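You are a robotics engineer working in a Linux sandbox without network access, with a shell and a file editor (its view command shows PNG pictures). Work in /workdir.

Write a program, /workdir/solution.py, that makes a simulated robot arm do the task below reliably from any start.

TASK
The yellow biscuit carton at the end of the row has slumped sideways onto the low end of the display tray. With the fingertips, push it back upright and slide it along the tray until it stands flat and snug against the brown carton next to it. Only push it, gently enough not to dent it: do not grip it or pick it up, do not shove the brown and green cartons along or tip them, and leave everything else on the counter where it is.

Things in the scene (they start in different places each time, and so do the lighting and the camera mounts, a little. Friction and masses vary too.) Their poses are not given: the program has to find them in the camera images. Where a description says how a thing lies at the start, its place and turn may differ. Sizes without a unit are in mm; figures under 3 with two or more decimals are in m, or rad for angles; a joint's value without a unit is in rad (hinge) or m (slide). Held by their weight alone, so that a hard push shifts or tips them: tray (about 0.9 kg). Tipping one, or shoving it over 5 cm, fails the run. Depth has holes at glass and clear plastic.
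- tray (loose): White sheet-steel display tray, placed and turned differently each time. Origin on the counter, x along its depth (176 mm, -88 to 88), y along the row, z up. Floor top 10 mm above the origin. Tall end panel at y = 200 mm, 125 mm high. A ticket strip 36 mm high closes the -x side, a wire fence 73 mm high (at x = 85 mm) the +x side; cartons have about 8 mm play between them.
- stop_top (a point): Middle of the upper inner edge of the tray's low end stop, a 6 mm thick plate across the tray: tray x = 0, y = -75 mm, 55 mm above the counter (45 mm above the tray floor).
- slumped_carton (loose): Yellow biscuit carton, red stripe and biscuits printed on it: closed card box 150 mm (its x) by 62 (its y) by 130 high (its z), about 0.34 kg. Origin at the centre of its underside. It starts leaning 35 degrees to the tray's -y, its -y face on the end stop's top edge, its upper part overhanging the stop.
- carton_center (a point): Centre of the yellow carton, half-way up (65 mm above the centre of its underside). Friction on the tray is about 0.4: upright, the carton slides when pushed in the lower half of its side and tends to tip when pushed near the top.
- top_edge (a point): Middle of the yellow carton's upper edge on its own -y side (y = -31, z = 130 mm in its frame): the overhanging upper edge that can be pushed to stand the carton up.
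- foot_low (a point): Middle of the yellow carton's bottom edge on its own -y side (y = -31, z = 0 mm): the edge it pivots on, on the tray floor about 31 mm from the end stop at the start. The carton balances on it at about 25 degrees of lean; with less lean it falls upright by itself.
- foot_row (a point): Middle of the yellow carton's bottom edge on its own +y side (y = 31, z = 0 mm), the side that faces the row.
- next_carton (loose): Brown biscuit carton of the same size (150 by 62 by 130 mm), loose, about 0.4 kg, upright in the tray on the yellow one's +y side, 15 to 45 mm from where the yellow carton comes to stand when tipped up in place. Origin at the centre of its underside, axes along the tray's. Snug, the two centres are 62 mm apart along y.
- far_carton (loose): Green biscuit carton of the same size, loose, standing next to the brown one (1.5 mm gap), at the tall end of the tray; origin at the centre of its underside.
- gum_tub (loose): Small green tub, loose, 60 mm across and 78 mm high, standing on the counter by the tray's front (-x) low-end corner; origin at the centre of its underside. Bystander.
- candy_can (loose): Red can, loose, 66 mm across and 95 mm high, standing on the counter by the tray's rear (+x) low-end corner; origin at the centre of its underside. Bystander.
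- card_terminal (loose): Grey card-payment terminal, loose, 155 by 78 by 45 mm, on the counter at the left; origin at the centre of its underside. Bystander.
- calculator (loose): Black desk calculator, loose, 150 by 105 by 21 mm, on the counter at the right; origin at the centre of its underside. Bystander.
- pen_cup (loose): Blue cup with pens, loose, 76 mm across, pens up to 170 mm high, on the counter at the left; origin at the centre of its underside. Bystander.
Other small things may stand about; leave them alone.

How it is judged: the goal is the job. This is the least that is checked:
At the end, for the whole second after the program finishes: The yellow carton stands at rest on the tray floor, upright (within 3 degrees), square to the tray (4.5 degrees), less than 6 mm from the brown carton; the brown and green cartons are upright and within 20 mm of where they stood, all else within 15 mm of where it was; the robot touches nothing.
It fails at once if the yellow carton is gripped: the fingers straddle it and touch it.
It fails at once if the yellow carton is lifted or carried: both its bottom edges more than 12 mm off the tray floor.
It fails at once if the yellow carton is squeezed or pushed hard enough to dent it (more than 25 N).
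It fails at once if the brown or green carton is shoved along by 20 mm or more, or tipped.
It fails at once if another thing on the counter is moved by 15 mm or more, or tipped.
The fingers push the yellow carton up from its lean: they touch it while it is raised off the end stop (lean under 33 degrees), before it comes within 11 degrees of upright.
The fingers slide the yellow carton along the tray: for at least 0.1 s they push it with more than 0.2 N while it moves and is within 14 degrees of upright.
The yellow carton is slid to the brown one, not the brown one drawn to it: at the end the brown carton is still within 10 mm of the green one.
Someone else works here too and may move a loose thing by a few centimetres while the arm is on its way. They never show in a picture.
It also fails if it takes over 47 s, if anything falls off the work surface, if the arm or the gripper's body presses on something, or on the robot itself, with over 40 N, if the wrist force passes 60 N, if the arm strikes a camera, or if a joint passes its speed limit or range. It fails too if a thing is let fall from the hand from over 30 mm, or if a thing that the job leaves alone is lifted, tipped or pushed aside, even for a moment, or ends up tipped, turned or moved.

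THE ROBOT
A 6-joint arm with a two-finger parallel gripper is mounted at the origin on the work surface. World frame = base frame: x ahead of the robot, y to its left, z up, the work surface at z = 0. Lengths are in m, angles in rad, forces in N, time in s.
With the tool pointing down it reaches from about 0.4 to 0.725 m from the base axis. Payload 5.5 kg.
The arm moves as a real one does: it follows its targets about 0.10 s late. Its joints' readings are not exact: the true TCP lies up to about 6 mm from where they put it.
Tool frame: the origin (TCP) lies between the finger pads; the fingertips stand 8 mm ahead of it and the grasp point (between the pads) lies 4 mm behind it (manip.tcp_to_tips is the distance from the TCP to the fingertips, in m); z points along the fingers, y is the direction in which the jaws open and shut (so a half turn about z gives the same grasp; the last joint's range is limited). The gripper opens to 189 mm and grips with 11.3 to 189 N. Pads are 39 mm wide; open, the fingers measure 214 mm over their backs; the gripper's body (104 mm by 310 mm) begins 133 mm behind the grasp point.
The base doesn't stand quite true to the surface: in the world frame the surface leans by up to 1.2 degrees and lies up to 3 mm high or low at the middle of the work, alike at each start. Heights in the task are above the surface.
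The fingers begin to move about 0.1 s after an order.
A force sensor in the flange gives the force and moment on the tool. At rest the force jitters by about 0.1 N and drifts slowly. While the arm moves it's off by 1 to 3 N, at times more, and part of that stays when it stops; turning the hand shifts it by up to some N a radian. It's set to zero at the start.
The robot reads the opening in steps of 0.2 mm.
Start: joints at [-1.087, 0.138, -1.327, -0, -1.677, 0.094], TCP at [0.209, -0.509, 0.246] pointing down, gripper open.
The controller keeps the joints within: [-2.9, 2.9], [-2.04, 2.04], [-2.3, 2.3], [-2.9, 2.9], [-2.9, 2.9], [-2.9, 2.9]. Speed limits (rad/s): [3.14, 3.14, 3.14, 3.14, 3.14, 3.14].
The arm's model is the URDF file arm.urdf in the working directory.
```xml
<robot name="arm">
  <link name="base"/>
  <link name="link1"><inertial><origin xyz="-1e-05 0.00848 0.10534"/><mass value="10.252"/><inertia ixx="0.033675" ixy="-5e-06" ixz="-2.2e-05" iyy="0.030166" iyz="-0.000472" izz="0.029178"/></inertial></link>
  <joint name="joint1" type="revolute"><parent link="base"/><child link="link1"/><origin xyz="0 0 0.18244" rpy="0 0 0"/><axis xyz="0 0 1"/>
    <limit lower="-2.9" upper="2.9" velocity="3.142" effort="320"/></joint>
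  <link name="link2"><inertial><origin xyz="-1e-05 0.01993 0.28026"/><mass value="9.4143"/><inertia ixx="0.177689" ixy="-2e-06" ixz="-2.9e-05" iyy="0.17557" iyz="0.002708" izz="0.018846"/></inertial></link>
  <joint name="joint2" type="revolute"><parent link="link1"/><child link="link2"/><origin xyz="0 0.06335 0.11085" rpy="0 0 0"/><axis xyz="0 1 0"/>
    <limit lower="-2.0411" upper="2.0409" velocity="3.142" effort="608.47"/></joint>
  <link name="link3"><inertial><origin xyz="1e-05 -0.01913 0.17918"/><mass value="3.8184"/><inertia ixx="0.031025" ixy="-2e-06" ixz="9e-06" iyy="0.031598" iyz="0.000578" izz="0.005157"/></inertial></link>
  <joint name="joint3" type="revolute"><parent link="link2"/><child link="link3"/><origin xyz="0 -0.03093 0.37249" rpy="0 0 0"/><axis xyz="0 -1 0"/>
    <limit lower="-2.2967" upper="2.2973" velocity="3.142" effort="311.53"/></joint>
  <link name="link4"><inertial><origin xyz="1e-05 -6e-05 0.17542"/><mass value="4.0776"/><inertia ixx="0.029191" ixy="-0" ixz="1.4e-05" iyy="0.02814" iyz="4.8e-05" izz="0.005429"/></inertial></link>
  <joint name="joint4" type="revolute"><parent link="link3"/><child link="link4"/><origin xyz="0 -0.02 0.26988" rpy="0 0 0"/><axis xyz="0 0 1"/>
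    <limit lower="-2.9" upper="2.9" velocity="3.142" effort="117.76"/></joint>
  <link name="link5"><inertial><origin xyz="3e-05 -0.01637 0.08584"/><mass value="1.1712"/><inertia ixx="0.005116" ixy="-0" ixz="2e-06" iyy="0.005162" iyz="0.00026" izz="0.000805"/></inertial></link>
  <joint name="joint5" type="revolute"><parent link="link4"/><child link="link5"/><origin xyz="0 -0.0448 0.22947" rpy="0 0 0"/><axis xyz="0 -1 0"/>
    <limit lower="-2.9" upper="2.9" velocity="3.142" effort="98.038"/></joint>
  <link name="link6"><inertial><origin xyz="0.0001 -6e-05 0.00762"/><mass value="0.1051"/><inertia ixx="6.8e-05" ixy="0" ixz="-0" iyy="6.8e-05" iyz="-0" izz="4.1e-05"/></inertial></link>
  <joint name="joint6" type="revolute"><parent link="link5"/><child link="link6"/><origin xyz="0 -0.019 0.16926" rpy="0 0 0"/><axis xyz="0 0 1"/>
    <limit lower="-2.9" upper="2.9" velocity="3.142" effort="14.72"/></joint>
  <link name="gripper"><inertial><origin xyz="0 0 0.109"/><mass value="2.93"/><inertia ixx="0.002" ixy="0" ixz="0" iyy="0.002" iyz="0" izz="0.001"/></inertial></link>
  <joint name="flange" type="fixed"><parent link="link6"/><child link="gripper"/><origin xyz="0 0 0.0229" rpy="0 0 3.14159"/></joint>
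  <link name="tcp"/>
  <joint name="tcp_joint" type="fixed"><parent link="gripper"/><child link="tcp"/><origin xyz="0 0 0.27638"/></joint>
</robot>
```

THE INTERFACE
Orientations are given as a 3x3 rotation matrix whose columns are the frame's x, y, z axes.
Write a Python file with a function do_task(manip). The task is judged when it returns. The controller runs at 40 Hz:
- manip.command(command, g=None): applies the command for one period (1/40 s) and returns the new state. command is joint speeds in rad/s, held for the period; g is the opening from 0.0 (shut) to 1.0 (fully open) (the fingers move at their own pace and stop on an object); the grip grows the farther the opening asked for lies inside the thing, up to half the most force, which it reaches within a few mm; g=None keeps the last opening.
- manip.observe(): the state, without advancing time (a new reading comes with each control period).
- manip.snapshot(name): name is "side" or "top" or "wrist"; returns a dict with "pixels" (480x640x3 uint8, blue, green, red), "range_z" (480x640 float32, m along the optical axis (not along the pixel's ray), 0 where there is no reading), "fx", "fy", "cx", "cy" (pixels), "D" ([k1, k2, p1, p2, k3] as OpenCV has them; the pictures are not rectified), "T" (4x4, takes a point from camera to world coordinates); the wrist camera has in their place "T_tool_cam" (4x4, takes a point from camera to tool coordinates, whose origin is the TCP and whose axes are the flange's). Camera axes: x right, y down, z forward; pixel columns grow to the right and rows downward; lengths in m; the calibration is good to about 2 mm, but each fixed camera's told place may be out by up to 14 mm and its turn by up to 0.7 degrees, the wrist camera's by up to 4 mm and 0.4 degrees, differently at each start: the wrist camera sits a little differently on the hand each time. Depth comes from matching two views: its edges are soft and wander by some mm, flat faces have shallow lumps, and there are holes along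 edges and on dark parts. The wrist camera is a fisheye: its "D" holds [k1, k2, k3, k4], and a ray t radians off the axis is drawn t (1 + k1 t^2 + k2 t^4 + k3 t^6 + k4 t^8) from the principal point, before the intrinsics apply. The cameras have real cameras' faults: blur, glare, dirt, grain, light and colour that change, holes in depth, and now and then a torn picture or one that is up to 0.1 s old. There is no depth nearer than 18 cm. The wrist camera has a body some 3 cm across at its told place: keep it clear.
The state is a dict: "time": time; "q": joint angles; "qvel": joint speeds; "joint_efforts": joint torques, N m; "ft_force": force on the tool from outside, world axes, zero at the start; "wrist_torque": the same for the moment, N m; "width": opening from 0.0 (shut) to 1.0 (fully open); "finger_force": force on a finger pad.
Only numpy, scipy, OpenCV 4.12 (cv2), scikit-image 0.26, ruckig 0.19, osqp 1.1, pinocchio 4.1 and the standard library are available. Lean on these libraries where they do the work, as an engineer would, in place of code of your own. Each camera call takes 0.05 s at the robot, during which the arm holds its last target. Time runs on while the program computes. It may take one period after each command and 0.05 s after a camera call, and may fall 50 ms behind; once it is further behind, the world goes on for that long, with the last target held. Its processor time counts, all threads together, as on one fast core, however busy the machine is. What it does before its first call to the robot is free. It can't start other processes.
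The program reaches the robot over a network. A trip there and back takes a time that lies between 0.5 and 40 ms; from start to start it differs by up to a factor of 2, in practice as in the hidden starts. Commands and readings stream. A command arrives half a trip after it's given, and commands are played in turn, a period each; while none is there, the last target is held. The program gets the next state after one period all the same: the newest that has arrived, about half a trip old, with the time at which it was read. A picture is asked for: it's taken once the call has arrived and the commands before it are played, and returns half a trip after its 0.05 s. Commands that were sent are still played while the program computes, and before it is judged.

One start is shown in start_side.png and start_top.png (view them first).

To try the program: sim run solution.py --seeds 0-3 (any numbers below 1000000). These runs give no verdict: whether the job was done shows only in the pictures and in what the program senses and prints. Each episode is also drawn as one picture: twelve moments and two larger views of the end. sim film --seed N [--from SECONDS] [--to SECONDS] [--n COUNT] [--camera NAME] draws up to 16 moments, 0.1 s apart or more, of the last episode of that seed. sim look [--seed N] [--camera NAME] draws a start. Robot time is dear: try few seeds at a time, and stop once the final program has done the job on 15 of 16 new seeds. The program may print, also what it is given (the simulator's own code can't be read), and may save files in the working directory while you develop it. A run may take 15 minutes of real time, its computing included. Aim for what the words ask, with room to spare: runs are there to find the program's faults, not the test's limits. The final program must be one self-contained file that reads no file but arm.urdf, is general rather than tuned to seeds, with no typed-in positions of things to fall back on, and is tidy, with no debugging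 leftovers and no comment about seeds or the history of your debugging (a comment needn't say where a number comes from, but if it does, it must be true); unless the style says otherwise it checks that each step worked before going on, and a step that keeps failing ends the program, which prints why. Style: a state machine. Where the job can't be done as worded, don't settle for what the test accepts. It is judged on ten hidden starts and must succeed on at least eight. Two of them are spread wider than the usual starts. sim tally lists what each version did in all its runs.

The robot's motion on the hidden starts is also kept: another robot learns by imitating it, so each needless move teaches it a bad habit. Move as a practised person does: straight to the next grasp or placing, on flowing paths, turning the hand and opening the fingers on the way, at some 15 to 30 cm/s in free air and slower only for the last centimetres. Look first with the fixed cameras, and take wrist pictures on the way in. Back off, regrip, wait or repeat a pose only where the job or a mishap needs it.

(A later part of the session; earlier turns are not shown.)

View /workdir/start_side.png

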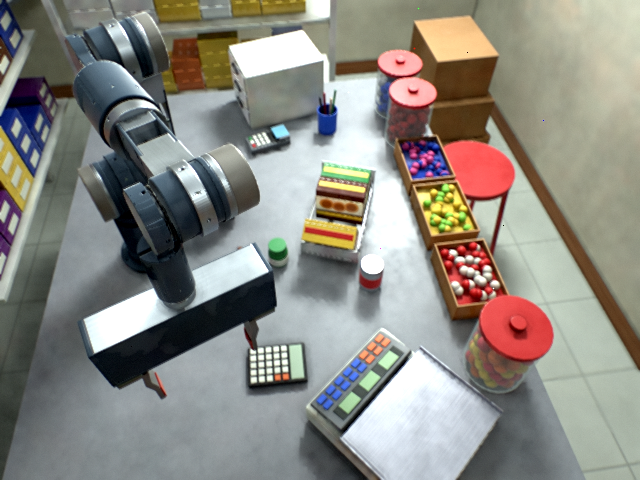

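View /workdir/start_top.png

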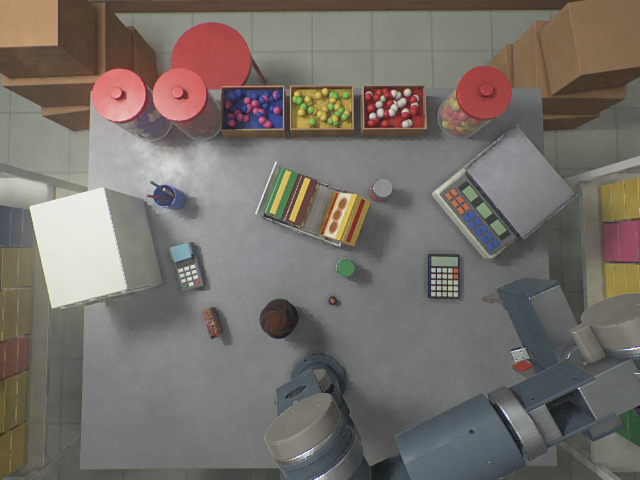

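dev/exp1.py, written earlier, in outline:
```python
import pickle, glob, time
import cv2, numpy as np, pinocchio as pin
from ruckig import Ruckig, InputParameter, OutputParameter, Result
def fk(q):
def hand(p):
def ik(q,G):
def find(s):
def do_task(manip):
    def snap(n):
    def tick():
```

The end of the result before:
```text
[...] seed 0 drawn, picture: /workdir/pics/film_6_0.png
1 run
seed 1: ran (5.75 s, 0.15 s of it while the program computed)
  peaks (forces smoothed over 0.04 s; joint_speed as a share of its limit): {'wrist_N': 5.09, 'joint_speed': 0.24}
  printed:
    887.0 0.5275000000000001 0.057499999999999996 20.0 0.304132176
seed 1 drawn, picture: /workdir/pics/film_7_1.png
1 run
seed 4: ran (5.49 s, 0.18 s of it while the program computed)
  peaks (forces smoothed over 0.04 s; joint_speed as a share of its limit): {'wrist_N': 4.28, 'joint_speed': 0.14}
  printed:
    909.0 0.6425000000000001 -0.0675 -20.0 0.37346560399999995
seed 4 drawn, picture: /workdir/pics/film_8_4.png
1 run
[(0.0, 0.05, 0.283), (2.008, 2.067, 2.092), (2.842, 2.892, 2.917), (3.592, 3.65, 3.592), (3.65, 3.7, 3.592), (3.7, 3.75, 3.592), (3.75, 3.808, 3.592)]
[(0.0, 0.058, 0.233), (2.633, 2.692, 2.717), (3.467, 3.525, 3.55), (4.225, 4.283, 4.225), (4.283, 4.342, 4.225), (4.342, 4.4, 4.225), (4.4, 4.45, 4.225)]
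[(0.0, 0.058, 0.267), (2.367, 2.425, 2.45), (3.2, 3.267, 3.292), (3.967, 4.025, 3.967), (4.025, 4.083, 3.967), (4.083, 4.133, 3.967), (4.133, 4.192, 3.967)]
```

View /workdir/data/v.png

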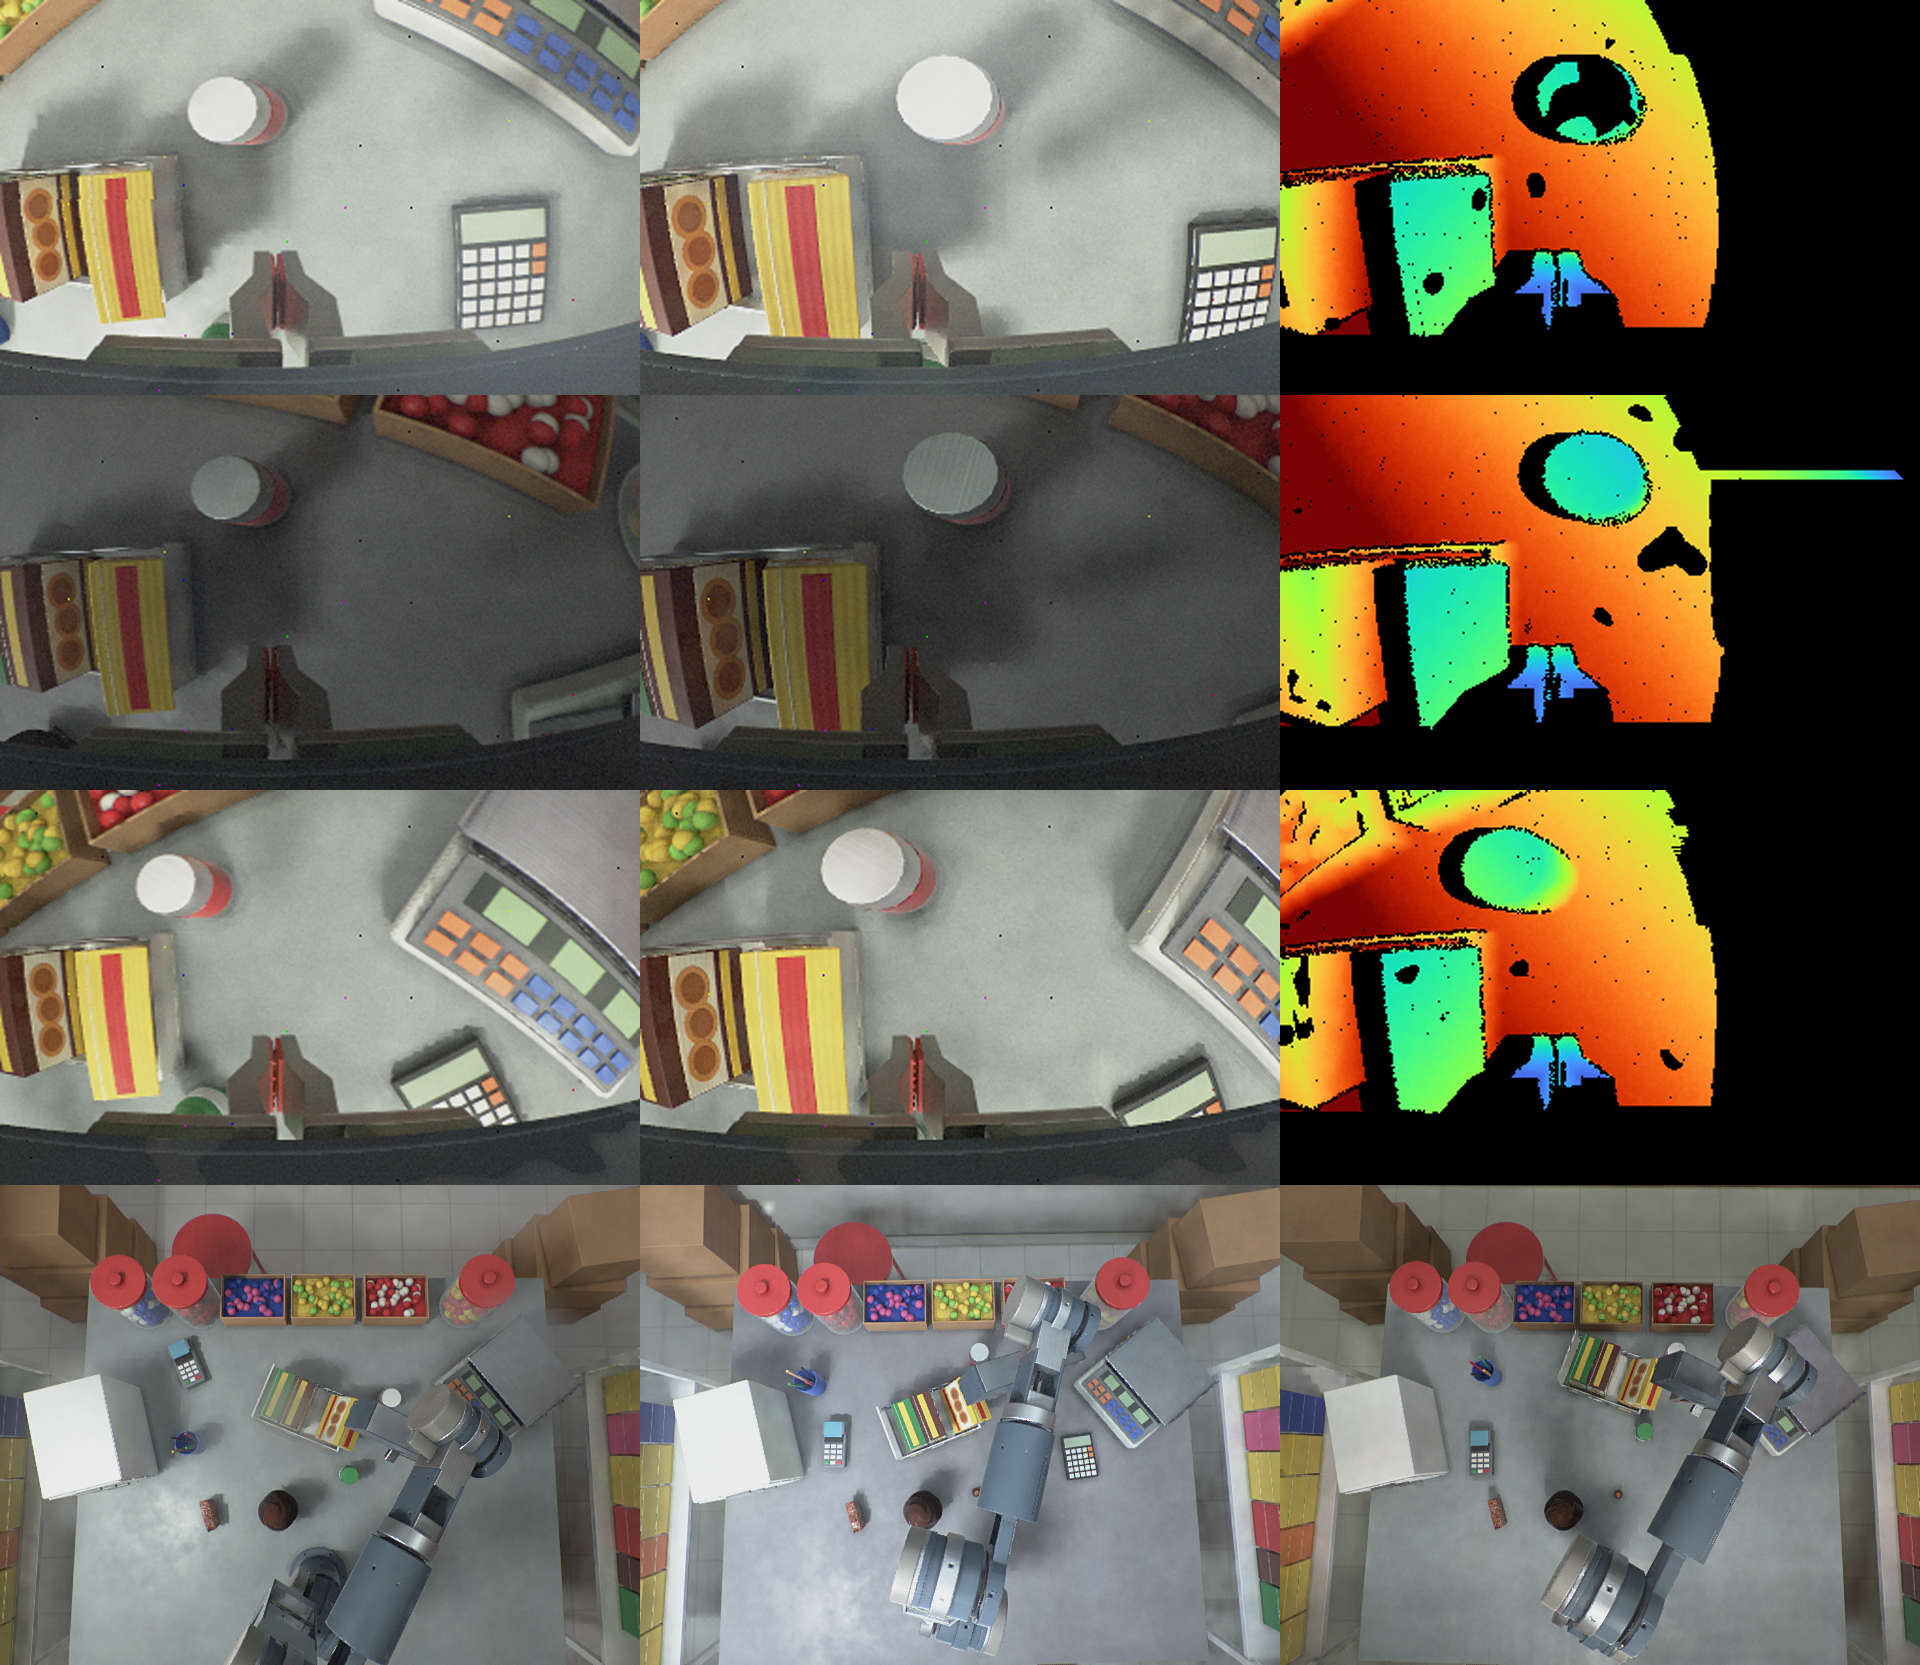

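```bash
cd /workdir; cat > dev/pc.py <<'E'
import pickle,numpy as np,cv2,sys
sys.path.insert(0,'dev')
from exp1 import fk,pin
def cloud(s):
    v,u=np.nonzero(s['range_z']>0); K=np.array([[s['fx'],0,s['cx']],[0,s['fy'],s['cy']],[0,0,1]])
    n=cv2.fisheye.undistortPoints(np.c_[u,v].astype('f4')[:,None],K,np.array(s['D']))[:,0]
    P=np.c_[n,np.ones(len(n))]*s['range_z'][v,u][:,None]; T=np.array(s['T_tool_cam']); return P@T[:3,:3].T+T[:3,3],s['pixels'][v,u]
def plot(A,c,lo,hi,sc,grid=.01):
    W,H=((np.array(hi)-lo)*sc).astype(int); im=np.zeros((H,W,3),'u1')
    for g in np.arange(-50,50)*grid:
        cv2.line(im,(int((g-lo[0])*sc),0),(int((g-lo[0])*sc),H),(90,)*3 if abs(g)<1e-6 else (35,)*3); cv2.line(im,(0,int((hi[1]-g)*sc)),(W,int((hi[1]-g)*sc)),(90,)*3 if abs(g)<1e-6 else (35,)*3)
    a=((A[:,0]-lo[0])*sc).astype(int); b=((hi[1]-A[:,1])*sc).astype(int); k=(a>=0)&(a<W-1)&(b>=0)&(b<H-1)
    for i in(0,1):
        for j in (0,1): im[b[k]+i,a[k]+j]=np.clip(c[k]*1.+60,0,255)
    return im
if __name__=='__main__':
  rows=[]
  for k in range(3):
    log,pics,(x,y,yaw)=pickle.load(open(f'data/e{k}.pkl','rb'))
    p=pics[3]; P,c=cloud(p['s']); T=fk(p['a']['q']); W=(P@T.rotation.T+T.translation-[x,y,0])@pin.rpy.rpyToMatrix(0,0,yaw)
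    m=abs(W[:,0])<.06; t=W[:,2]>.06; f=(np.abs(P[:,:2])<.035).all(1)&(P[:,2]<.03)
    rows.append(np.hstack([plot(W[m][:,1:],c[m],(-.19,-.03),(.2,.17),2000),plot(W[t][:,[1,0]],c[t],(-.19,-.1),(.2,.1),2000),plot(P[f][:,[1,2]],c[f],(-.03,-.06),(.03,.02),5000)[:400],plot(P[f][:,[0,2]],c[f],(-.0,-.06),(.03,.02),5000)[:400]]))
  cv2.imwrite('data/v.png',np.vstack(rows))
E
python dev/pc.py
```

View /workdir/data/v.png

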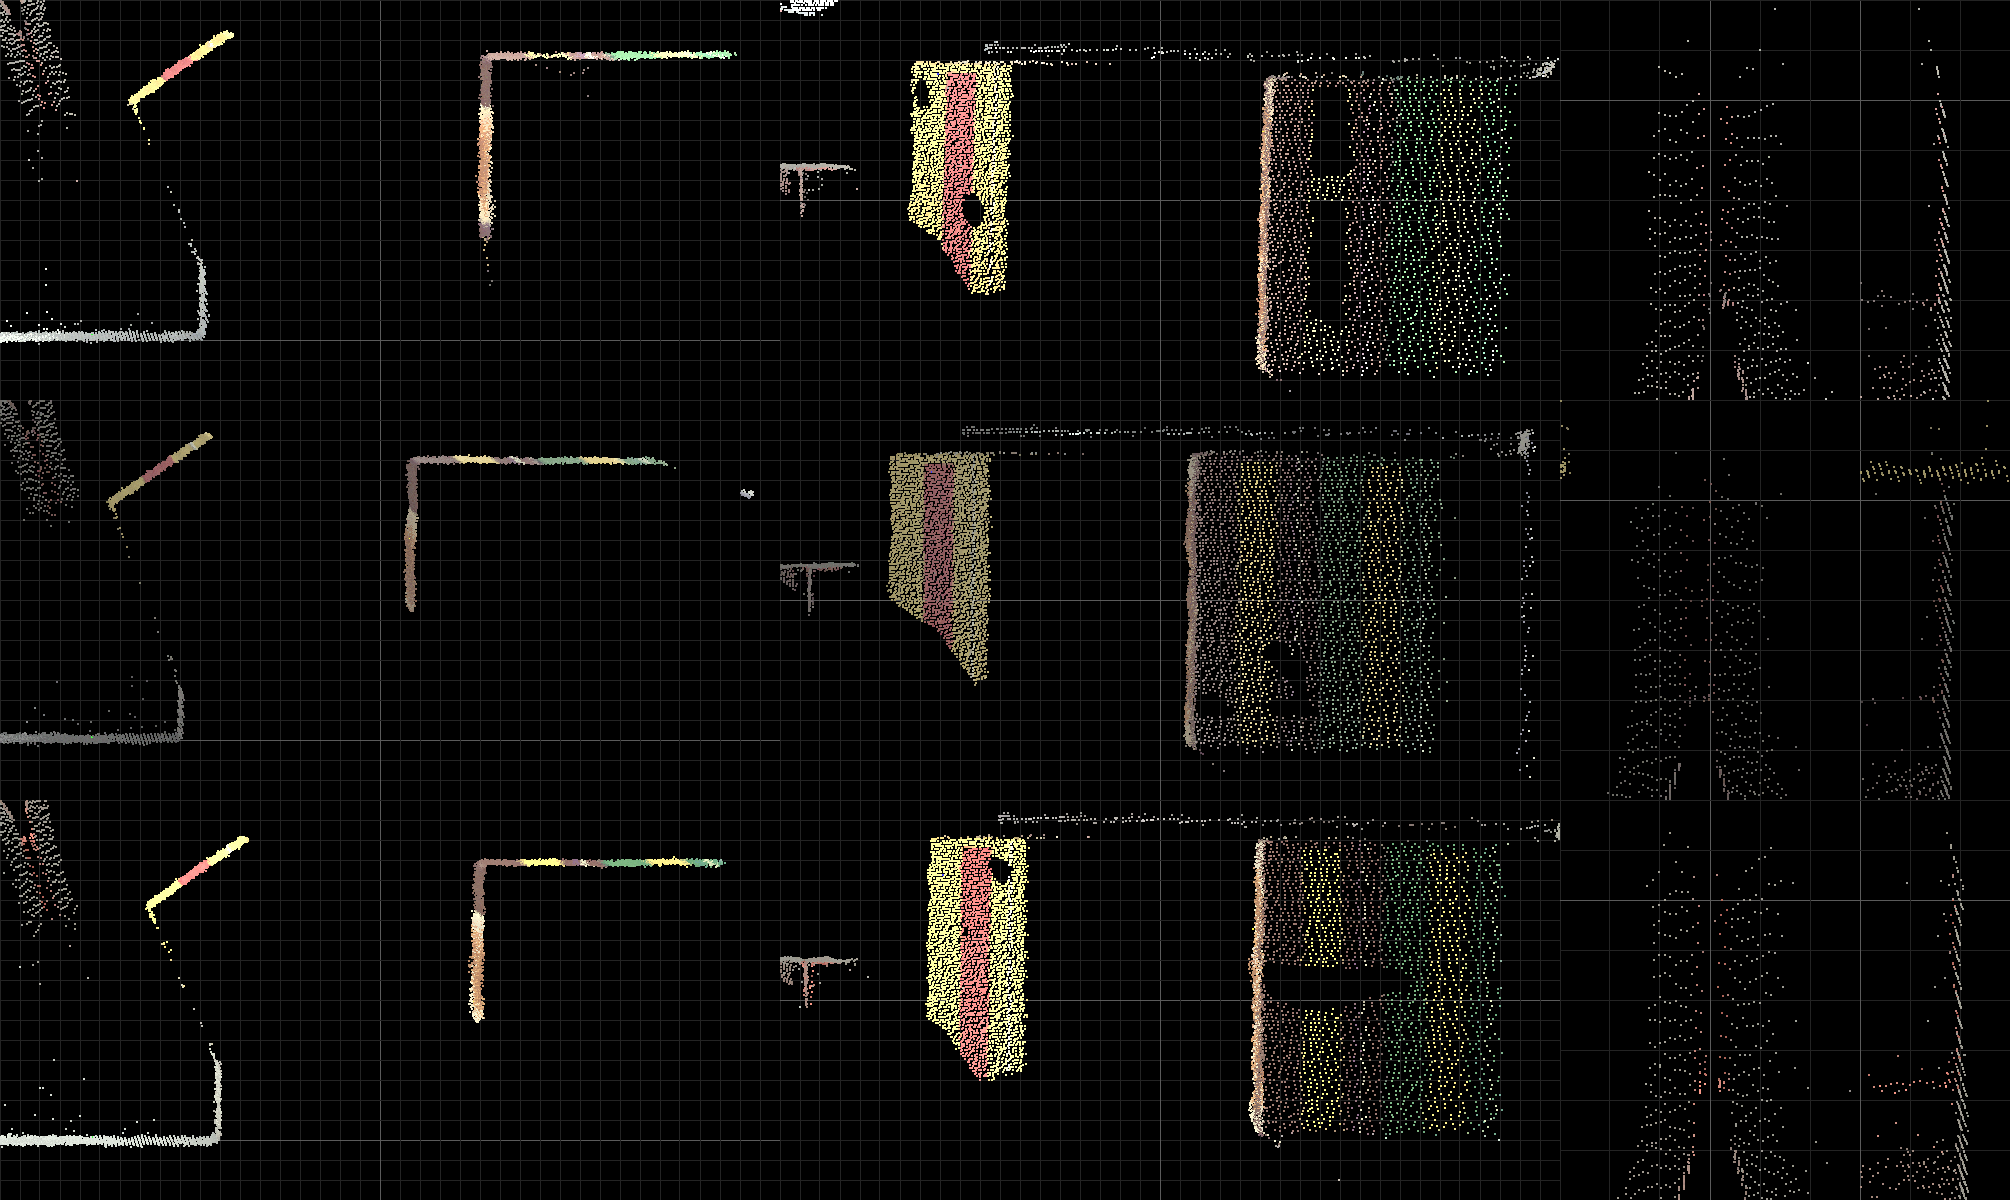

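```bash
cd /workdir; cat > solution.py <<'E'
"""Stand the slumped yellow carton up and slide it snug against the brown one.

The shut fingers are used as a blade, leaning back so that the edge of one fingertip leads.
They lift the carton's overhanging edge past its balance point, drop behind the carton as it
settles, and slide it along the tray, pushing below its centre, until it meets the brown one.

Poses are given in the row frame: origin on the tray floor, at the middle of the foot of the
brown carton's free face; x across the tray, y along the row towards the tall end, z up.
"""
from dataclasses import dataclass, replace
from enum import Enum, auto

import cv2
import numpy as np
import pinocchio as pin
from scipy.interpolate import make_interp_spline
from scipy.optimize import least_squares

cv2.setNumThreads(1)

PERIOD = 1 / 40
CAMERA_CALL = 0.05
TIME_LIMIT = 42.0
JOINT_RANGE = np.array([2.9, 2.04, 2.3, 2.9, 2.9, 2.9]) - 0.05
JOINT_SPEED = 2.5
ELBOW_BENT = -0.5               # joint 3 stays below this, clear of the stretched arm

CARTON = np.array([0.150, 0.062, 0.130])
PAIR = np.array([0.150, 0.1255, 0.130])     # brown and green cartons together
FLOOR = 0.010                   # tray floor above the counter
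SLUMP = np.radians(35)
MEAN_GAP = 0.030                # between the brown carton and the yellow one tipped up in place

OPENING = 0.01                  # all but shut
PAD_HALF_WIDTH = 0.0195
BLADE_HALF_THICKNESS = 0.0134
TILT = np.radians(15)           # keeps the fingers' knuckles off the carton
SPLAYS = np.radians([0, 5, 10, 15, 20])     # outward lean of the hand, for more reach
TIP_OVERLAP = 0.012             # fingertip below the edge that it lifts
RELEASE_LEAN = np.radians(20)   # past the balance point
PUSH_HEIGHT = 0.058             # above the end stop, below the carton's centre
SLIDE_SPEED = 0.03
CREEP_SPEED = 0.008
FORCE_LIMIT = 12.0
MAX_TRIES = 3

UPRIGHT = np.radians(2)
SQUARE = np.radians(2.5)
SNUG = 0.003


class Failure(Exception):
    """The job cannot go on."""


class Blocked(Exception):
    """The hand met more force than the job needs."""


# ---------------------------------------------------------------- perception

@dataclass(frozen=True)
class Row:
    """The row frame, and the pose in it of the yellow carton's pivot edge."""
    frame: pin.SE3
    side: float = 0.0
    foot: float = -CARTON[1] - MEAN_GAP
    skew: float = 0.0
    lean: float = SLUMP

    @property
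    def heading(self):
        return pin.rpy.matrixToRpy(self.frame.rotation)[2]

    @property
    def gap(self):
        return -self.foot - CARTON[1]

    def top_edge(self, lean):
        return np.array([self.side, self.foot - CARTON[2] * np.sin(lean), CARTON[2] * np.cos(lean)])


def transform(pose, points):
    return points @ pose.rotation.T + pose.translation


def planar(x, y, z, yaw):
    return pin.SE3(pin.rpy.rpyToMatrix(0.0, 0.0, yaw), np.array([x, y, z], float))


def point_cloud(picture):
    """Every other depth pixel, in the world (fixed camera) or in the tool frame (wrist)."""
    depth = picture["range_z"][::2, ::2]
    v, u = np.nonzero(depth > 0)
    if not len(u):
        return np.empty((0, 3))
    pixels = 2.0 * np.column_stack([u, v])[:, None]
    matrix = np.array([[picture["fx"], 0, picture["cx"]], [0, picture["fy"], picture["cy"]], [0, 0, 1]])
    on_wrist = "T_tool_cam" in picture
    undistort = cv2.fisheye.undistortPoints if on_wrist else cv2.undistortPoints
    rays = undistort(pixels, matrix, np.array(picture["D"], float))[:, 0]
    points = np.column_stack([rays, np.ones(len(rays))]) * depth[v, u, None]
    return transform(pin.SE3(np.array(picture["T_tool_cam" if on_wrist else "T"], float)), points)


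def thin(points, count):
    return points[::max(1, len(points) // count)]


def finger_offset(points):
    """How far the shut fingers appear from their true place in a tool-frame cloud, or None."""
    blade = points[(np.abs(points - [PAD_HALF_WIDTH, 0, -0.02]) < [0.01, 0.022, 0.015]).all(axis=1)]
    if len(blade) < 25:
        return None
    left, right = np.percentile(blade[:, 1], [5, 95])
    if not 0.020 < right - left < 0.028:
        return None
    return np.array([np.median(blade[:, 0]) - PAD_HALF_WIDTH, (left + right) / 2, 0.0])


def counter_frame(points):
    """A frame on the counter's surface, as near the world frame as may be, or None."""
    points = thin(points[np.abs(points[:, 2]) < 0.04], 3000)
    if len(points) < 200:
        return None
    design = np.column_stack([points[:, :2], np.ones(len(points))])
    plane = np.array([0, 0, np.median(points[:, 2])])
    for tolerance in (0.015, 0.008, 0.005, 0.004):
        flat = np.abs(points[:, 2] - design @ plane) < tolerance
        plane = np.linalg.lstsq(design[flat], points[flat, 2], rcond=None)[0]
    return pin.SE3(pin.rpy.rpyToMatrix(plane[1], -plane[0], 0.0), np.array([0, 0, plane[2]]))


def match_outline(points, yaws, cell=0.008):
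    """Rough row frame: match the cartons' outline to the points of carton height, or None."""
    tall = points[(points[:, 2] > 0.11) & (points[:, 2] < 0.165), :2]
    if len(tall) < 100:
        return None
    corner = tall.min(axis=0)
    index = ((tall - corner) / cell).astype(int)
    grid = np.zeros(index.max(axis=0) + 1, np.float32)
    grid[index[:, 0], index[:, 1]] = 1
    a, b = np.mgrid[-26:27, -26:27] * cell
    matches = []
    for yaw in yaws:
        x, y = a * np.cos(yaw) + b * np.sin(yaw), b * np.cos(yaw) - a * np.sin(yaw)
        within = np.abs(x) < CARTON[0] / 2
        template = np.where((np.abs(x) < 0.095) & (y > -0.195) & (y < PAIR[1]), -1.0, 0.0)
        template[within & (y > -0.182) & (y < -0.072)] = 0      # the yellow carton may be here
        template[within & (y > -0.155) & (y < -0.100)] = 1      # and is here, whatever the gap
        template[within & (y > 0) & (y < PAIR[1])] = 1
        score = cv2.filter2D(grid, -1, template, borderType=cv2.BORDER_CONSTANT)
        best = np.unravel_index(score.argmax(), score.shape)
        matches.append((score[best], *(corner + (np.array(best) + 0.5) * cell), yaw))
    _, x, y, yaw = max(matches)
    return planar(x, y, FLOOR, yaw)


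def box_distance(points, size):
    """Signed distance to a box that has its origin at the middle of its lower -y edge."""
    excess = np.abs(points - size * [0, 0.5, 0.5]) - size / 2
    return np.linalg.norm(np.maximum(excess, 0), axis=1) + np.minimum(excess.max(axis=1), 0)


def yellow_distance(points, side, foot, skew, lean):
    return box_distance((points - [side, foot, 0]) @ pin.rpy.rpyToMatrix(lean, 0.0, skew), CARTON)


def robust_fit(distances, start, slack):
    """Parameters that bring the distances to zero; slack says how loosely each keeps to its start."""
    start, slack = np.array(start, float), np.array(slack, float)
    fit = least_squares(lambda step: np.r_[distances(start + step * slack), 0.002 * step], np.zeros(len(start)),
                        loss="cauchy", f_scale=0.003, ftol=1e-3, max_nfev=15)
    return start + fit.x * slack


def fits_well(distances):
    return len(distances) > 60 and np.mean(np.abs(distances) < 0.005) > 0.7


def carton_points(points, frame):
    """The points above the tray's fence and about the row, in the row frame."""
    local = transform(frame.inverse(), points)
    return local[((local > [-0.09, -0.2, 0.07]) & (local < [0.09, PAIR[1], 0.16])).all(axis=1)]


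def find_row(points, yaws):
    """Find the row with its slumped carton in a world cloud, or None."""
    counter = counter_frame(points)
    if counter is None:
        return None
    rough = match_outline(transform(counter.inverse(), points), yaws)
    if rough is None:
        return None
    rough = counter * rough
    local = carton_points(points, rough)
    near = local[:, 1] < -0.04
    yellow, pair = thin(local[near], 400), thin(local[~near], 500)
    if min(len(yellow), len(pair)) < 100:
        return None

    def distances(p):
        shift = planar(*p[:4]).inverse()
        return np.r_[yellow_distance(transform(shift, yellow), *p[4:]), box_distance(transform(shift, pair), PAIR)]

    foot = np.percentile(yellow[:, 1], 2) + CARTON[2] * np.sin(SLUMP)
    p = robust_fit(distances, [0, 0, 0, 0, 0, foot, 0, SLUMP], [0.02, 0.02, 0.005, 0.1, 0.004, 0.02, 0.01, 0.005])
    if not all(fits_well(part) for part in np.split(distances(p), [len(yellow)])):
        return None
    return Row(rough * planar(*p[:4]), *p[4:])


def find_yellow(points, row):
    """The row with the yellow carton measured anew, standing or still slumped, or None."""
    local = carton_points(points, row.frame)
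    yellow = thin(local[local[:, 1] < -0.005], 600)
    if len(yellow) < 100:
        return None
    rear = np.percentile(yellow[:, 1], 5)
    for lean in (0.0, SLUMP):
        p = robust_fit(lambda p: yellow_distance(yellow, *p),
                       [row.side, rear + CARTON[2] * np.sin(lean), 0, lean], [0.004, 0.02, 0.1, 0.1])
        if fits_well(yellow_distance(yellow, *p)):
            return Row(row.frame, *p)
    return None


# -------------------------------------------------------------------- motion

class Arm:
    """Moves the leading fingertip edge. A pose is (x, y, z, tilt, splay, heading) in the world."""

    def __init__(self, manip):
        self.manip = manip
        self.model = pin.buildModelFromUrdf("arm.urdf")
        self.data = self.model.createData()
        self.tcp = self.model.getFrameId("tcp")
        self.edge = np.array([0, -BLADE_HALF_THICKNESS, manip.tcp_to_tips])
        self.state = manip.observe()
        self.q = np.array(self.state["q"])
        tool = self.tool(self.q)
        roll, pitch, yaw = pin.rpy.matrixToRpy(tool.rotation)
        self.pose = np.r_[tool.act(self.edge), roll % (2 * np.pi) - np.pi, -pitch, yaw]
        self.velocity = np.zeros(6)
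        self.acceleration = np.zeros(6)

    def tool(self, q):
        pin.framesForwardKinematics(self.model, self.data, q)
        return self.data.oMf[self.tcp].copy()

    def tip(self):
        """Where the joint readings put the fingertip edge."""
        return self.tool(np.array(self.state["q"])).act(self.edge)

    def solve(self, pose, q):
        """Joint angles near q for a pose, or None if it is out of reach."""
        rotation = pin.rpy.rpyToMatrix(np.pi + pose[3], -pose[4], pose[5])
        position = pose[:3] - rotation @ self.edge
        for _ in range(30):
            tool = self.tool(q)
            error = np.r_[position - tool.translation, pin.log3(rotation @ tool.rotation.T)]
            if np.abs(error).max() < 1e-6:
                return q if (np.abs(q) < JOINT_RANGE).all() else None
            jacobian = pin.computeFrameJacobian(self.model, self.data, q, self.tcp, pin.LOCAL_WORLD_ALIGNED)
            step = np.linalg.lstsq(jacobian, error, rcond=None)[0]
            q = q + step / max(1.0, np.abs(step).max() / 0.3)
        return None

    def reaches(self, pose):
        q = self.solve(pose, self.q)
        return q is not None and q[2] < ELBOW_BENT

    def step(self, pose):
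        q = self.solve(pose, self.q)
        if q is None or np.abs(q - self.q).max() > JOINT_SPEED * PERIOD:
            raise Failure("the path leaves the arm's reach")
        self.state = self.manip.command((q - self.q) / PERIOD, OPENING)
        self.q, self.pose = q, pose

    def glide(self, goal, duration, end_velocity=np.zeros(6), until=None, guarded=True):
        """Flow from the present motion to the goal. True if until() cut the move short."""
        count = max(2, round(duration / PERIOD))
        ends = ([(1, self.velocity), (2, self.acceleration)], [(1, end_velocity), (2, np.zeros(6))])
        path = make_interp_spline([0, count * PERIOD], [self.pose, goal], k=5, bc_type=ends)
        for t in PERIOD * np.arange(1, count + 1):
            self.step(path(t))
            self.velocity, self.acceleration = path(t, 1), path(t, 2)
            if guarded and np.linalg.norm(self.state["ft_force"]) > FORCE_LIMIT:
                self.velocity, self.acceleration = np.zeros(6), np.zeros(6)
                raise Blocked
            if until is not None and until():
                return True
        return False

    def brake(self, duration=0.25):
        self.glide(self.pose + self.velocity * duration / 2, duration)

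    def wrist_picture(self):
        """A tool-frame cloud, and the tool's pose when it was taken."""
        before = self.manip.observe()
        picture = self.manip.snapshot("wrist")
        after = self.manip.observe()
        share = np.clip(1 - CAMERA_CALL / max(after["time"] - before["time"], CAMERA_CALL), 0, 1)
        return point_cloud(picture), self.tool((1 - share) * np.array(before["q"]) + share * np.array(after["q"]))


# ------------------------------------------------------------- state machine

class State(Enum):
    SURVEY = auto()
    APPROACH = auto()
    LINE_UP = auto()
    RAISE = auto()
    SLIDE = auto()
    WITHDRAW = auto()
    BACK_OFF = auto()
    DONE = auto()


class Job:
    """Each state does one step, checks it, and returns the next state."""

    def __init__(self, manip):
        self.manip = manip
        self.arm = Arm(manip)
        self.row = None
        self.splay = 0.0
        self.finger_offsets = []

    def run(self):
        steps = {State.SURVEY: self.survey, State.APPROACH: self.approach, State.LINE_UP: self.line_up,
                 State.RAISE: self.raise_carton, State.SLIDE: self.slide, State.WITHDRAW: self.withdraw,
                 State.BACK_OFF: self.back_off}
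        tries = dict.fromkeys(steps, 0)
        state = State.SURVEY
        while state is not State.DONE:
            tries[state] += 1
            if tries[state] > MAX_TRIES:
                raise Failure(f"{state.name} did not work in {MAX_TRIES} tries")
            if self.arm.state["time"] > TIME_LIMIT:
                raise Failure(f"out of time before {state.name}")
            try:
                state = steps[state]()
            except Blocked:
                print(f"{state.name}: the hand met more than {FORCE_LIMIT:.0f} N")
                state = State.BACK_OFF

    def pose(self, point):
        return np.r_[self.row.frame.act(np.array(point, float)), TILT, self.splay, self.row.heading]

    def go(self, point, speed, end_velocity=(0, 0, 0), least_time=0.4, **options):
        """Take the fingertip to a point of the row frame at the given mean speed."""
        goal = self.pose(point)
        duration = max(least_time, np.linalg.norm((goal - self.arm.pose)[:3]) / speed,
                       np.abs(goal - self.arm.pose)[3:].max() / 0.9)
        return self.arm.glide(goal, duration, np.r_[self.row.frame.rotation @ end_velocity, 0, 0, 0], **options)

    def lifting_point(self, lean):
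        """Where the fingertip is while it bears the carton's top edge at this lean."""
        return self.row.top_edge(lean) + TIP_OVERLAP * np.array([0, np.sin(TILT), -np.cos(TILT)])

    def viewpoint(self):
        return self.lifting_point(SLUMP) + [0, -0.095, 0.06]

    def pushing_point(self, y, above=0.0):
        return np.array([self.row.side, y, PUSH_HEIGHT + PAD_HALF_WIDTH * np.sin(self.splay) + above])

    def choose_splay(self):
        for self.splay in SPLAYS:
            points = self.viewpoint(), self.lifting_point(SLUMP), self.pushing_point(-CARTON[1])
            if all(self.arm.reaches(self.pose(point)) for point in points):
                return
        raise Failure("the tray is out of reach")

    def look(self, measure, calibrate=False):
        """Update the row from a wrist picture taken on the move; stop for more only if it is no good."""
        for attempt in range(MAX_TRIES):
            if attempt:
                self.arm.brake()
            points, tool = self.arm.wrist_picture()
            offset = finger_offset(points) if calibrate else None
            if offset is not None:
                self.finger_offsets.append(offset)
            if self.finger_offsets:
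                points = points - np.mean(self.finger_offsets, axis=0)
            on_hand = (points[:, 2] < 0.014) & (np.abs(points[:, 0]) < 0.028) & (
                np.abs(points[:, 1]) < 0.018 - 0.12 * np.minimum(points[:, 2], 0))
            points = transform(tool, points[~on_hand])
            row = measure(points[np.linalg.norm(points - self.row.frame.translation, axis=1) < 0.35])
            if row is not None:
                self.row = row
                return
        raise Failure("the wrist camera cannot make out the cartons")

    def look_at_row(self):
        self.look(lambda points: find_row(points, self.row.heading + np.radians(np.arange(-18, 19, 6))), True)

    def look_at_yellow(self):
        self.look(lambda points: find_yellow(points, self.row))

    def survey(self):
        for camera in ("top", "side"):
            points = point_cloud(self.manip.snapshot(camera))
            points = points[(points[:, 0] > 0.2) & (np.linalg.norm(points[:, :2], axis=1) < 0.9)]
            self.row = find_row(points, np.radians(np.arange(-90, 91, 6)))
            if self.row is not None:
                self.choose_splay()
                return State.APPROACH
        print("SURVEY: no row with a slumped carton in the fixed cameras' pictures")
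        return State.SURVEY

    def approach(self):
        self.go(self.viewpoint(), 0.19, (0, 0.08, -0.06))
        self.look_at_row()
        return State.LINE_UP

    def line_up(self):
        self.choose_splay()
        self.go(self.lifting_point(SLUMP) - [0, 0.02, 0], 0.085, (0, 0.03, 0))
        expected = self.row.frame.act(self.lifting_point(SLUMP))
        self.look_at_row()
        if np.linalg.norm(self.row.frame.act(self.lifting_point(SLUMP)) - expected) > 0.015:
            print("LINE_UP: the carton has been moved")
            return State.LINE_UP
        return State.RAISE

    def raise_carton(self):
        self.go(self.lifting_point(SLUMP), 0.035, (0, 0.035, 0.01))
        self.go(self.lifting_point(RELEASE_LEAN), 0.045, (0, 0.05, 0))
        self.go(self.pushing_point(self.row.foot - 0.012, 0.008), 0.06, (0, 0.015, -0.015))
        self.look_at_yellow()
        if abs(self.row.lean) > np.radians(10):
            print(f"RAISE: the carton still leans {np.degrees(self.row.lean):.0f} degrees")
            return State.BACK_OFF
        return State.SLIDE

    def slide(self):
        self.go(self.pushing_point(self.row.foot), 0.022, (0, 0.02, 0))
        self.go(self.pushing_point(-CARTON[1] - 0.005), 0.022, (0, CREEP_SPEED, 0), least_time=0.2)
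        self.go(self.pushing_point(-CARTON[1] + 0.004), CREEP_SPEED, (0, CREEP_SPEED, 0))
        self.arm.brake(0.1)
        return State.WITHDRAW

    def withdraw(self):
        self.go(self.pushing_point(-CARTON[1] - 0.008, 0.008), 0.04, (0, -0.04, 0.06))
        self.go(self.pushing_point(-CARTON[1] - 0.05, 0.09), 0.11)
        self.look_at_yellow()
        row = self.row
        print(f"gap {1000 * row.gap:.1f} mm, lean {np.degrees(row.lean):.1f}, skew {np.degrees(row.skew):.1f} degrees")
        return State.DONE

    def back_off(self):
        raise Failure("blocked")


def do_task(manip):
    try:
        Job(manip).run()
    except Failure as failure:
        print(f"Stopped: {failure}")
E
cat > dev/off.py <<'E'
import sys,pickle,time,numpy as np
sys.path[:0]=['.','dev']
from solution import *
from exp1 import fk
def show(r): return None if r is None else 'o %s h %.1f side %.1f gap %.1f skew %.1f lean %.1f'%((r.frame.translation*1e3).round(1),np.degrees(r.heading),r.side*1e3,r.gap*1e3,np.degrees(r.skew),np.degrees(r.lean))
if __name__=='__main__':
  for k in range(4):
    d=pickle.load(open(f'data/cap{k}.pkl','rb'))
    for n in('top','top2','side'):
        t=time.process_time(); P=point_cloud(d[n]); P=P[(P[:, 0] > 0.2) & (np.linalg.norm(P[:, :2], axis=1) < 0.9)]; r=find_row(P,np.radians(np.arange(-90,91,6))); print(k,n,show(r),round(time.process_time()-t,3))
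  for k in range(3):
    log,pics,_=pickle.load(open(f'data/e{k}.pkl','rb'))
    P=point_cloud(pics[0]['s']); r0=find_row(P[(P[:, 0] > 0.2) & (np.linalg.norm(P[:, :2], axis=1) < 0.9)],np.radians(np.arange(-90,91,6))); print(show(r0))
    for p in pics[1:5]:
      for w in (0,1):
        t=time.process_time(); P=point_cloud(p['s']); t1=time.process_time()-t; o=finger_offset(P)
        P=P[~((P[:, 2] < 0.014) & (np.abs(P[:, 0]) < 0.028) & (np.abs(P[:, 1]) < 0.018 - 0.12 * np.minimum(P[:, 2], 0)))]
        P=transform(fk(p['ab'[w]]['q']),P); P=P[np.linalg.norm(P-r0.frame.translation,axis=1)<.35]
        r=find_row(P,r0.heading+np.radians(np.arange(-18,19,6))); print('  ',w,show(r),None if o is None else (o*1e3).round(1),round(t1,3),round(time.process_time()-t,3))
E
OMP_NUM_THREADS=1 python dev/off.py
```

```text
0 top o [551.5  35.2  17.5] h -21.3 side -2.0 gap 43.6 skew -1.4 lean 34.9 0.121
0 top2 o [550.2  35.2  17.7] h -21.7 side 0.6 gap 43.6 skew 0.2 lean 34.6 0.11
0 side o [526.2  35.1  11.4] h -22.1 side 1.9 gap 41.2 skew 1.0 lean 35.0 0.065
1 top o [519.9  89.4   5.6] h 21.2 side -4.1 gap 14.5 skew -0.6 lean 36.4 0.074
1 top2 o [521.1  91.1   5.9] h 22.8 side -7.0 gap 13.9 skew -2.9 lean 37.0 0.1
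1 side o [527.9  63.7  -1.2] h 16.7 side 1.1 gap 16.1 skew 6.2 lean 34.8 0.079
2 top o [581.4  92.7  22. ] h -17.6 side -1.5 gap 34.2 skew 0.1 lean 35.9 0.092
2 top2 o [579.4  91.9  21.5] h -18.2 side 1.7 gap 31.1 skew -0.1 lean 36.4 0.085
2 side o [577.1 104.   14.3] h -18.1 side 2.1 gap 31.1 skew -0.3 lean 36.9 0.084
3 top o [546.1  19.1  14.1] h 2.7 side -0.8 gap 18.8 skew 0.1 lean 35.3 0.088
3 top2 o [545.5  18.2  13.9] h 2.6 side -0.2 gap 16.8 skew 0.3 lean 35.4 0.08
3 side o [555.2  29.5  -3.7] h 5.7 side -8.6 gap 23.7 skew -3.5 lean 32.9 0.086
o [551.5  35.2  17.5] h -21.3 side -2.0 gap 43.6 skew -1.4 lean 34.9
   0 o [533.5  34.9  14. ] h -22.2 side 1.0 gap 42.3 skew 0.0 lean 34.9 [-2.7  1.3  0. ] 0.004 0.04
   1 o [534.7  40.9  10.5] h -22.1 side 1.1 gap 42.3 skew 0.0 lean 34.9 [-2.7  1.3  0. ] 0.002 0.035
   0 o [533.1  35.4  12.3] h -22.4 side 2.4 gap 42.9 skew 0.1 lean 35.0 [-2.8  1.7  0. ] 0.003 0.032
   1 o [533.9  36.8  12.1] h -22.4 side 2.4 gap 42.8 skew 0.1 lean 35.0 [-2.8  1.7  0. ] 0.003 0.038
   0 o [533.1  35.3  12.2] h -22.5 side 2.7 gap 42.7 skew 0.1 lean 35.0 [-2.6  0.5  0. ] 0.003 0.045
   1 o [533.1  35.3  12.2] h -22.5 side 2.7 gap 42.7 skew 0.1 lean 35.0 [-2.6  0.5  0. ] 0.003 0.047
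   0 o [533.6  35.2  12.2] h -22.4 side 1.5 gap 42.9 skew 0.2 lean 34.9 [-2.7  1.3  0. ] 0.003 0.036
   1 o [533.6  35.2  12.2] h -22.4 side 1.5 gap 42.9 skew 0.2 lean 34.9 [-2.7  1.3  0. ] 0.003 0.037
o [519.9  89.4   5.6] h 21.2 side -4.1 gap 14.5 skew -0.6 lean 36.4
   0 o [521.   71.   11.1] h 20.4 side -1.9 gap 16.0 skew 0.1 lean 34.9 [-2.4 -2.9  0. ] 0.003 0.029
   1 o [518.6  76.4   8.6] h 20.6 side -1.9 gap 16.0 skew 0.1 lean 34.9 [-2.4 -2.9  0. ] 0.003 0.026
   0 o [521.7  71.2  10.6] h 20.4 side -1.5 gap 15.9 skew 0.1 lean 35.0 [-1.9 -2.7  0. ] 0.002 0.029
   1 o [520.7  73.4  10.2] h 20.4 side -1.5 gap 15.9 skew 0.1 lean 35.0 [-1.9 -2.7  0. ] 0.002 0.03
   0 o [520.5  70.8  10.4] h 20.7 side -1.0 gap 15.5 skew -0.1 lean 35.1 [-2.2 -2.9  0. ] 0.003 0.025
   1 o [520.6  70.7  10.4] h 20.7 side -1.0 gap 15.5 skew -0.1 lean 35.1 [-2.2 -2.9  0. ] 0.002 0.024
   0 o [520.5  71.   10.4] h 20.6 side -0.9 gap 15.8 skew -0.1 lean 35.1 [-2.4 -2.6  0. ] 0.002 0.022
   1 o [520.4  71.1  10.4] h 20.6 side -0.9 gap 15.8 skew -0.1 lean 35.1 [-2.4 -2.6  0. ] 0.002 0.019
o [661.3 -22.   -2.8] h -20.4 side -0.1 gap 30.6 skew -0.8 lean 37.6
   0 o [664.1 -24.   10. ] h -19.0 side -1.8 gap 30.7 skew -0.3 lean 34.9 [ 0.2 -0.1  0. ] 0.004 0.033
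   1 o [667.6 -19.4   7.6] h -18.7 side -3.3 gap 30.7 skew -0.4 lean 34.9 [ 0.2 -0.1  0. ] 0.003 0.032
   0 o [666.4 -24.5   9.3] h -19.4 side 27.9 gap 30.9 skew -0.0 lean 35.2 [0.2 0.  0. ] 0.003 0.052
   1 o [667.4 -22.4   9. ] h -19.4 side 27.9 gap 30.9 skew -0.0 lean 35.2 [0.2 0.  0. ] 0.002 0.05
   0 o [664.2 -23.5   9.1] h -19.5 side 32.0 gap 30.6 skew 0.3 lean 35.0 [0.1 0.9 0. ] 0.003 0.043
   1 o [664.2 -23.5   9.1] h -19.5 side 32.0 gap 30.6 skew 0.3 lean 35.0 [0.1 0.9 0. ] 0.003 0.043
   0 o [664.6 -23.7   9.1] h -19.7 side -0.5 gap 30.8 skew 0.5 lean 35.0 [0.2 0.  0. ] 0.003 0.042
   1 o [664.6 -23.7   9.1] h -19.7 side -0.5 gap 30.8 skew 0.5 lean 35.0 [0.2 0.  0. ] 0.003 0.039
```

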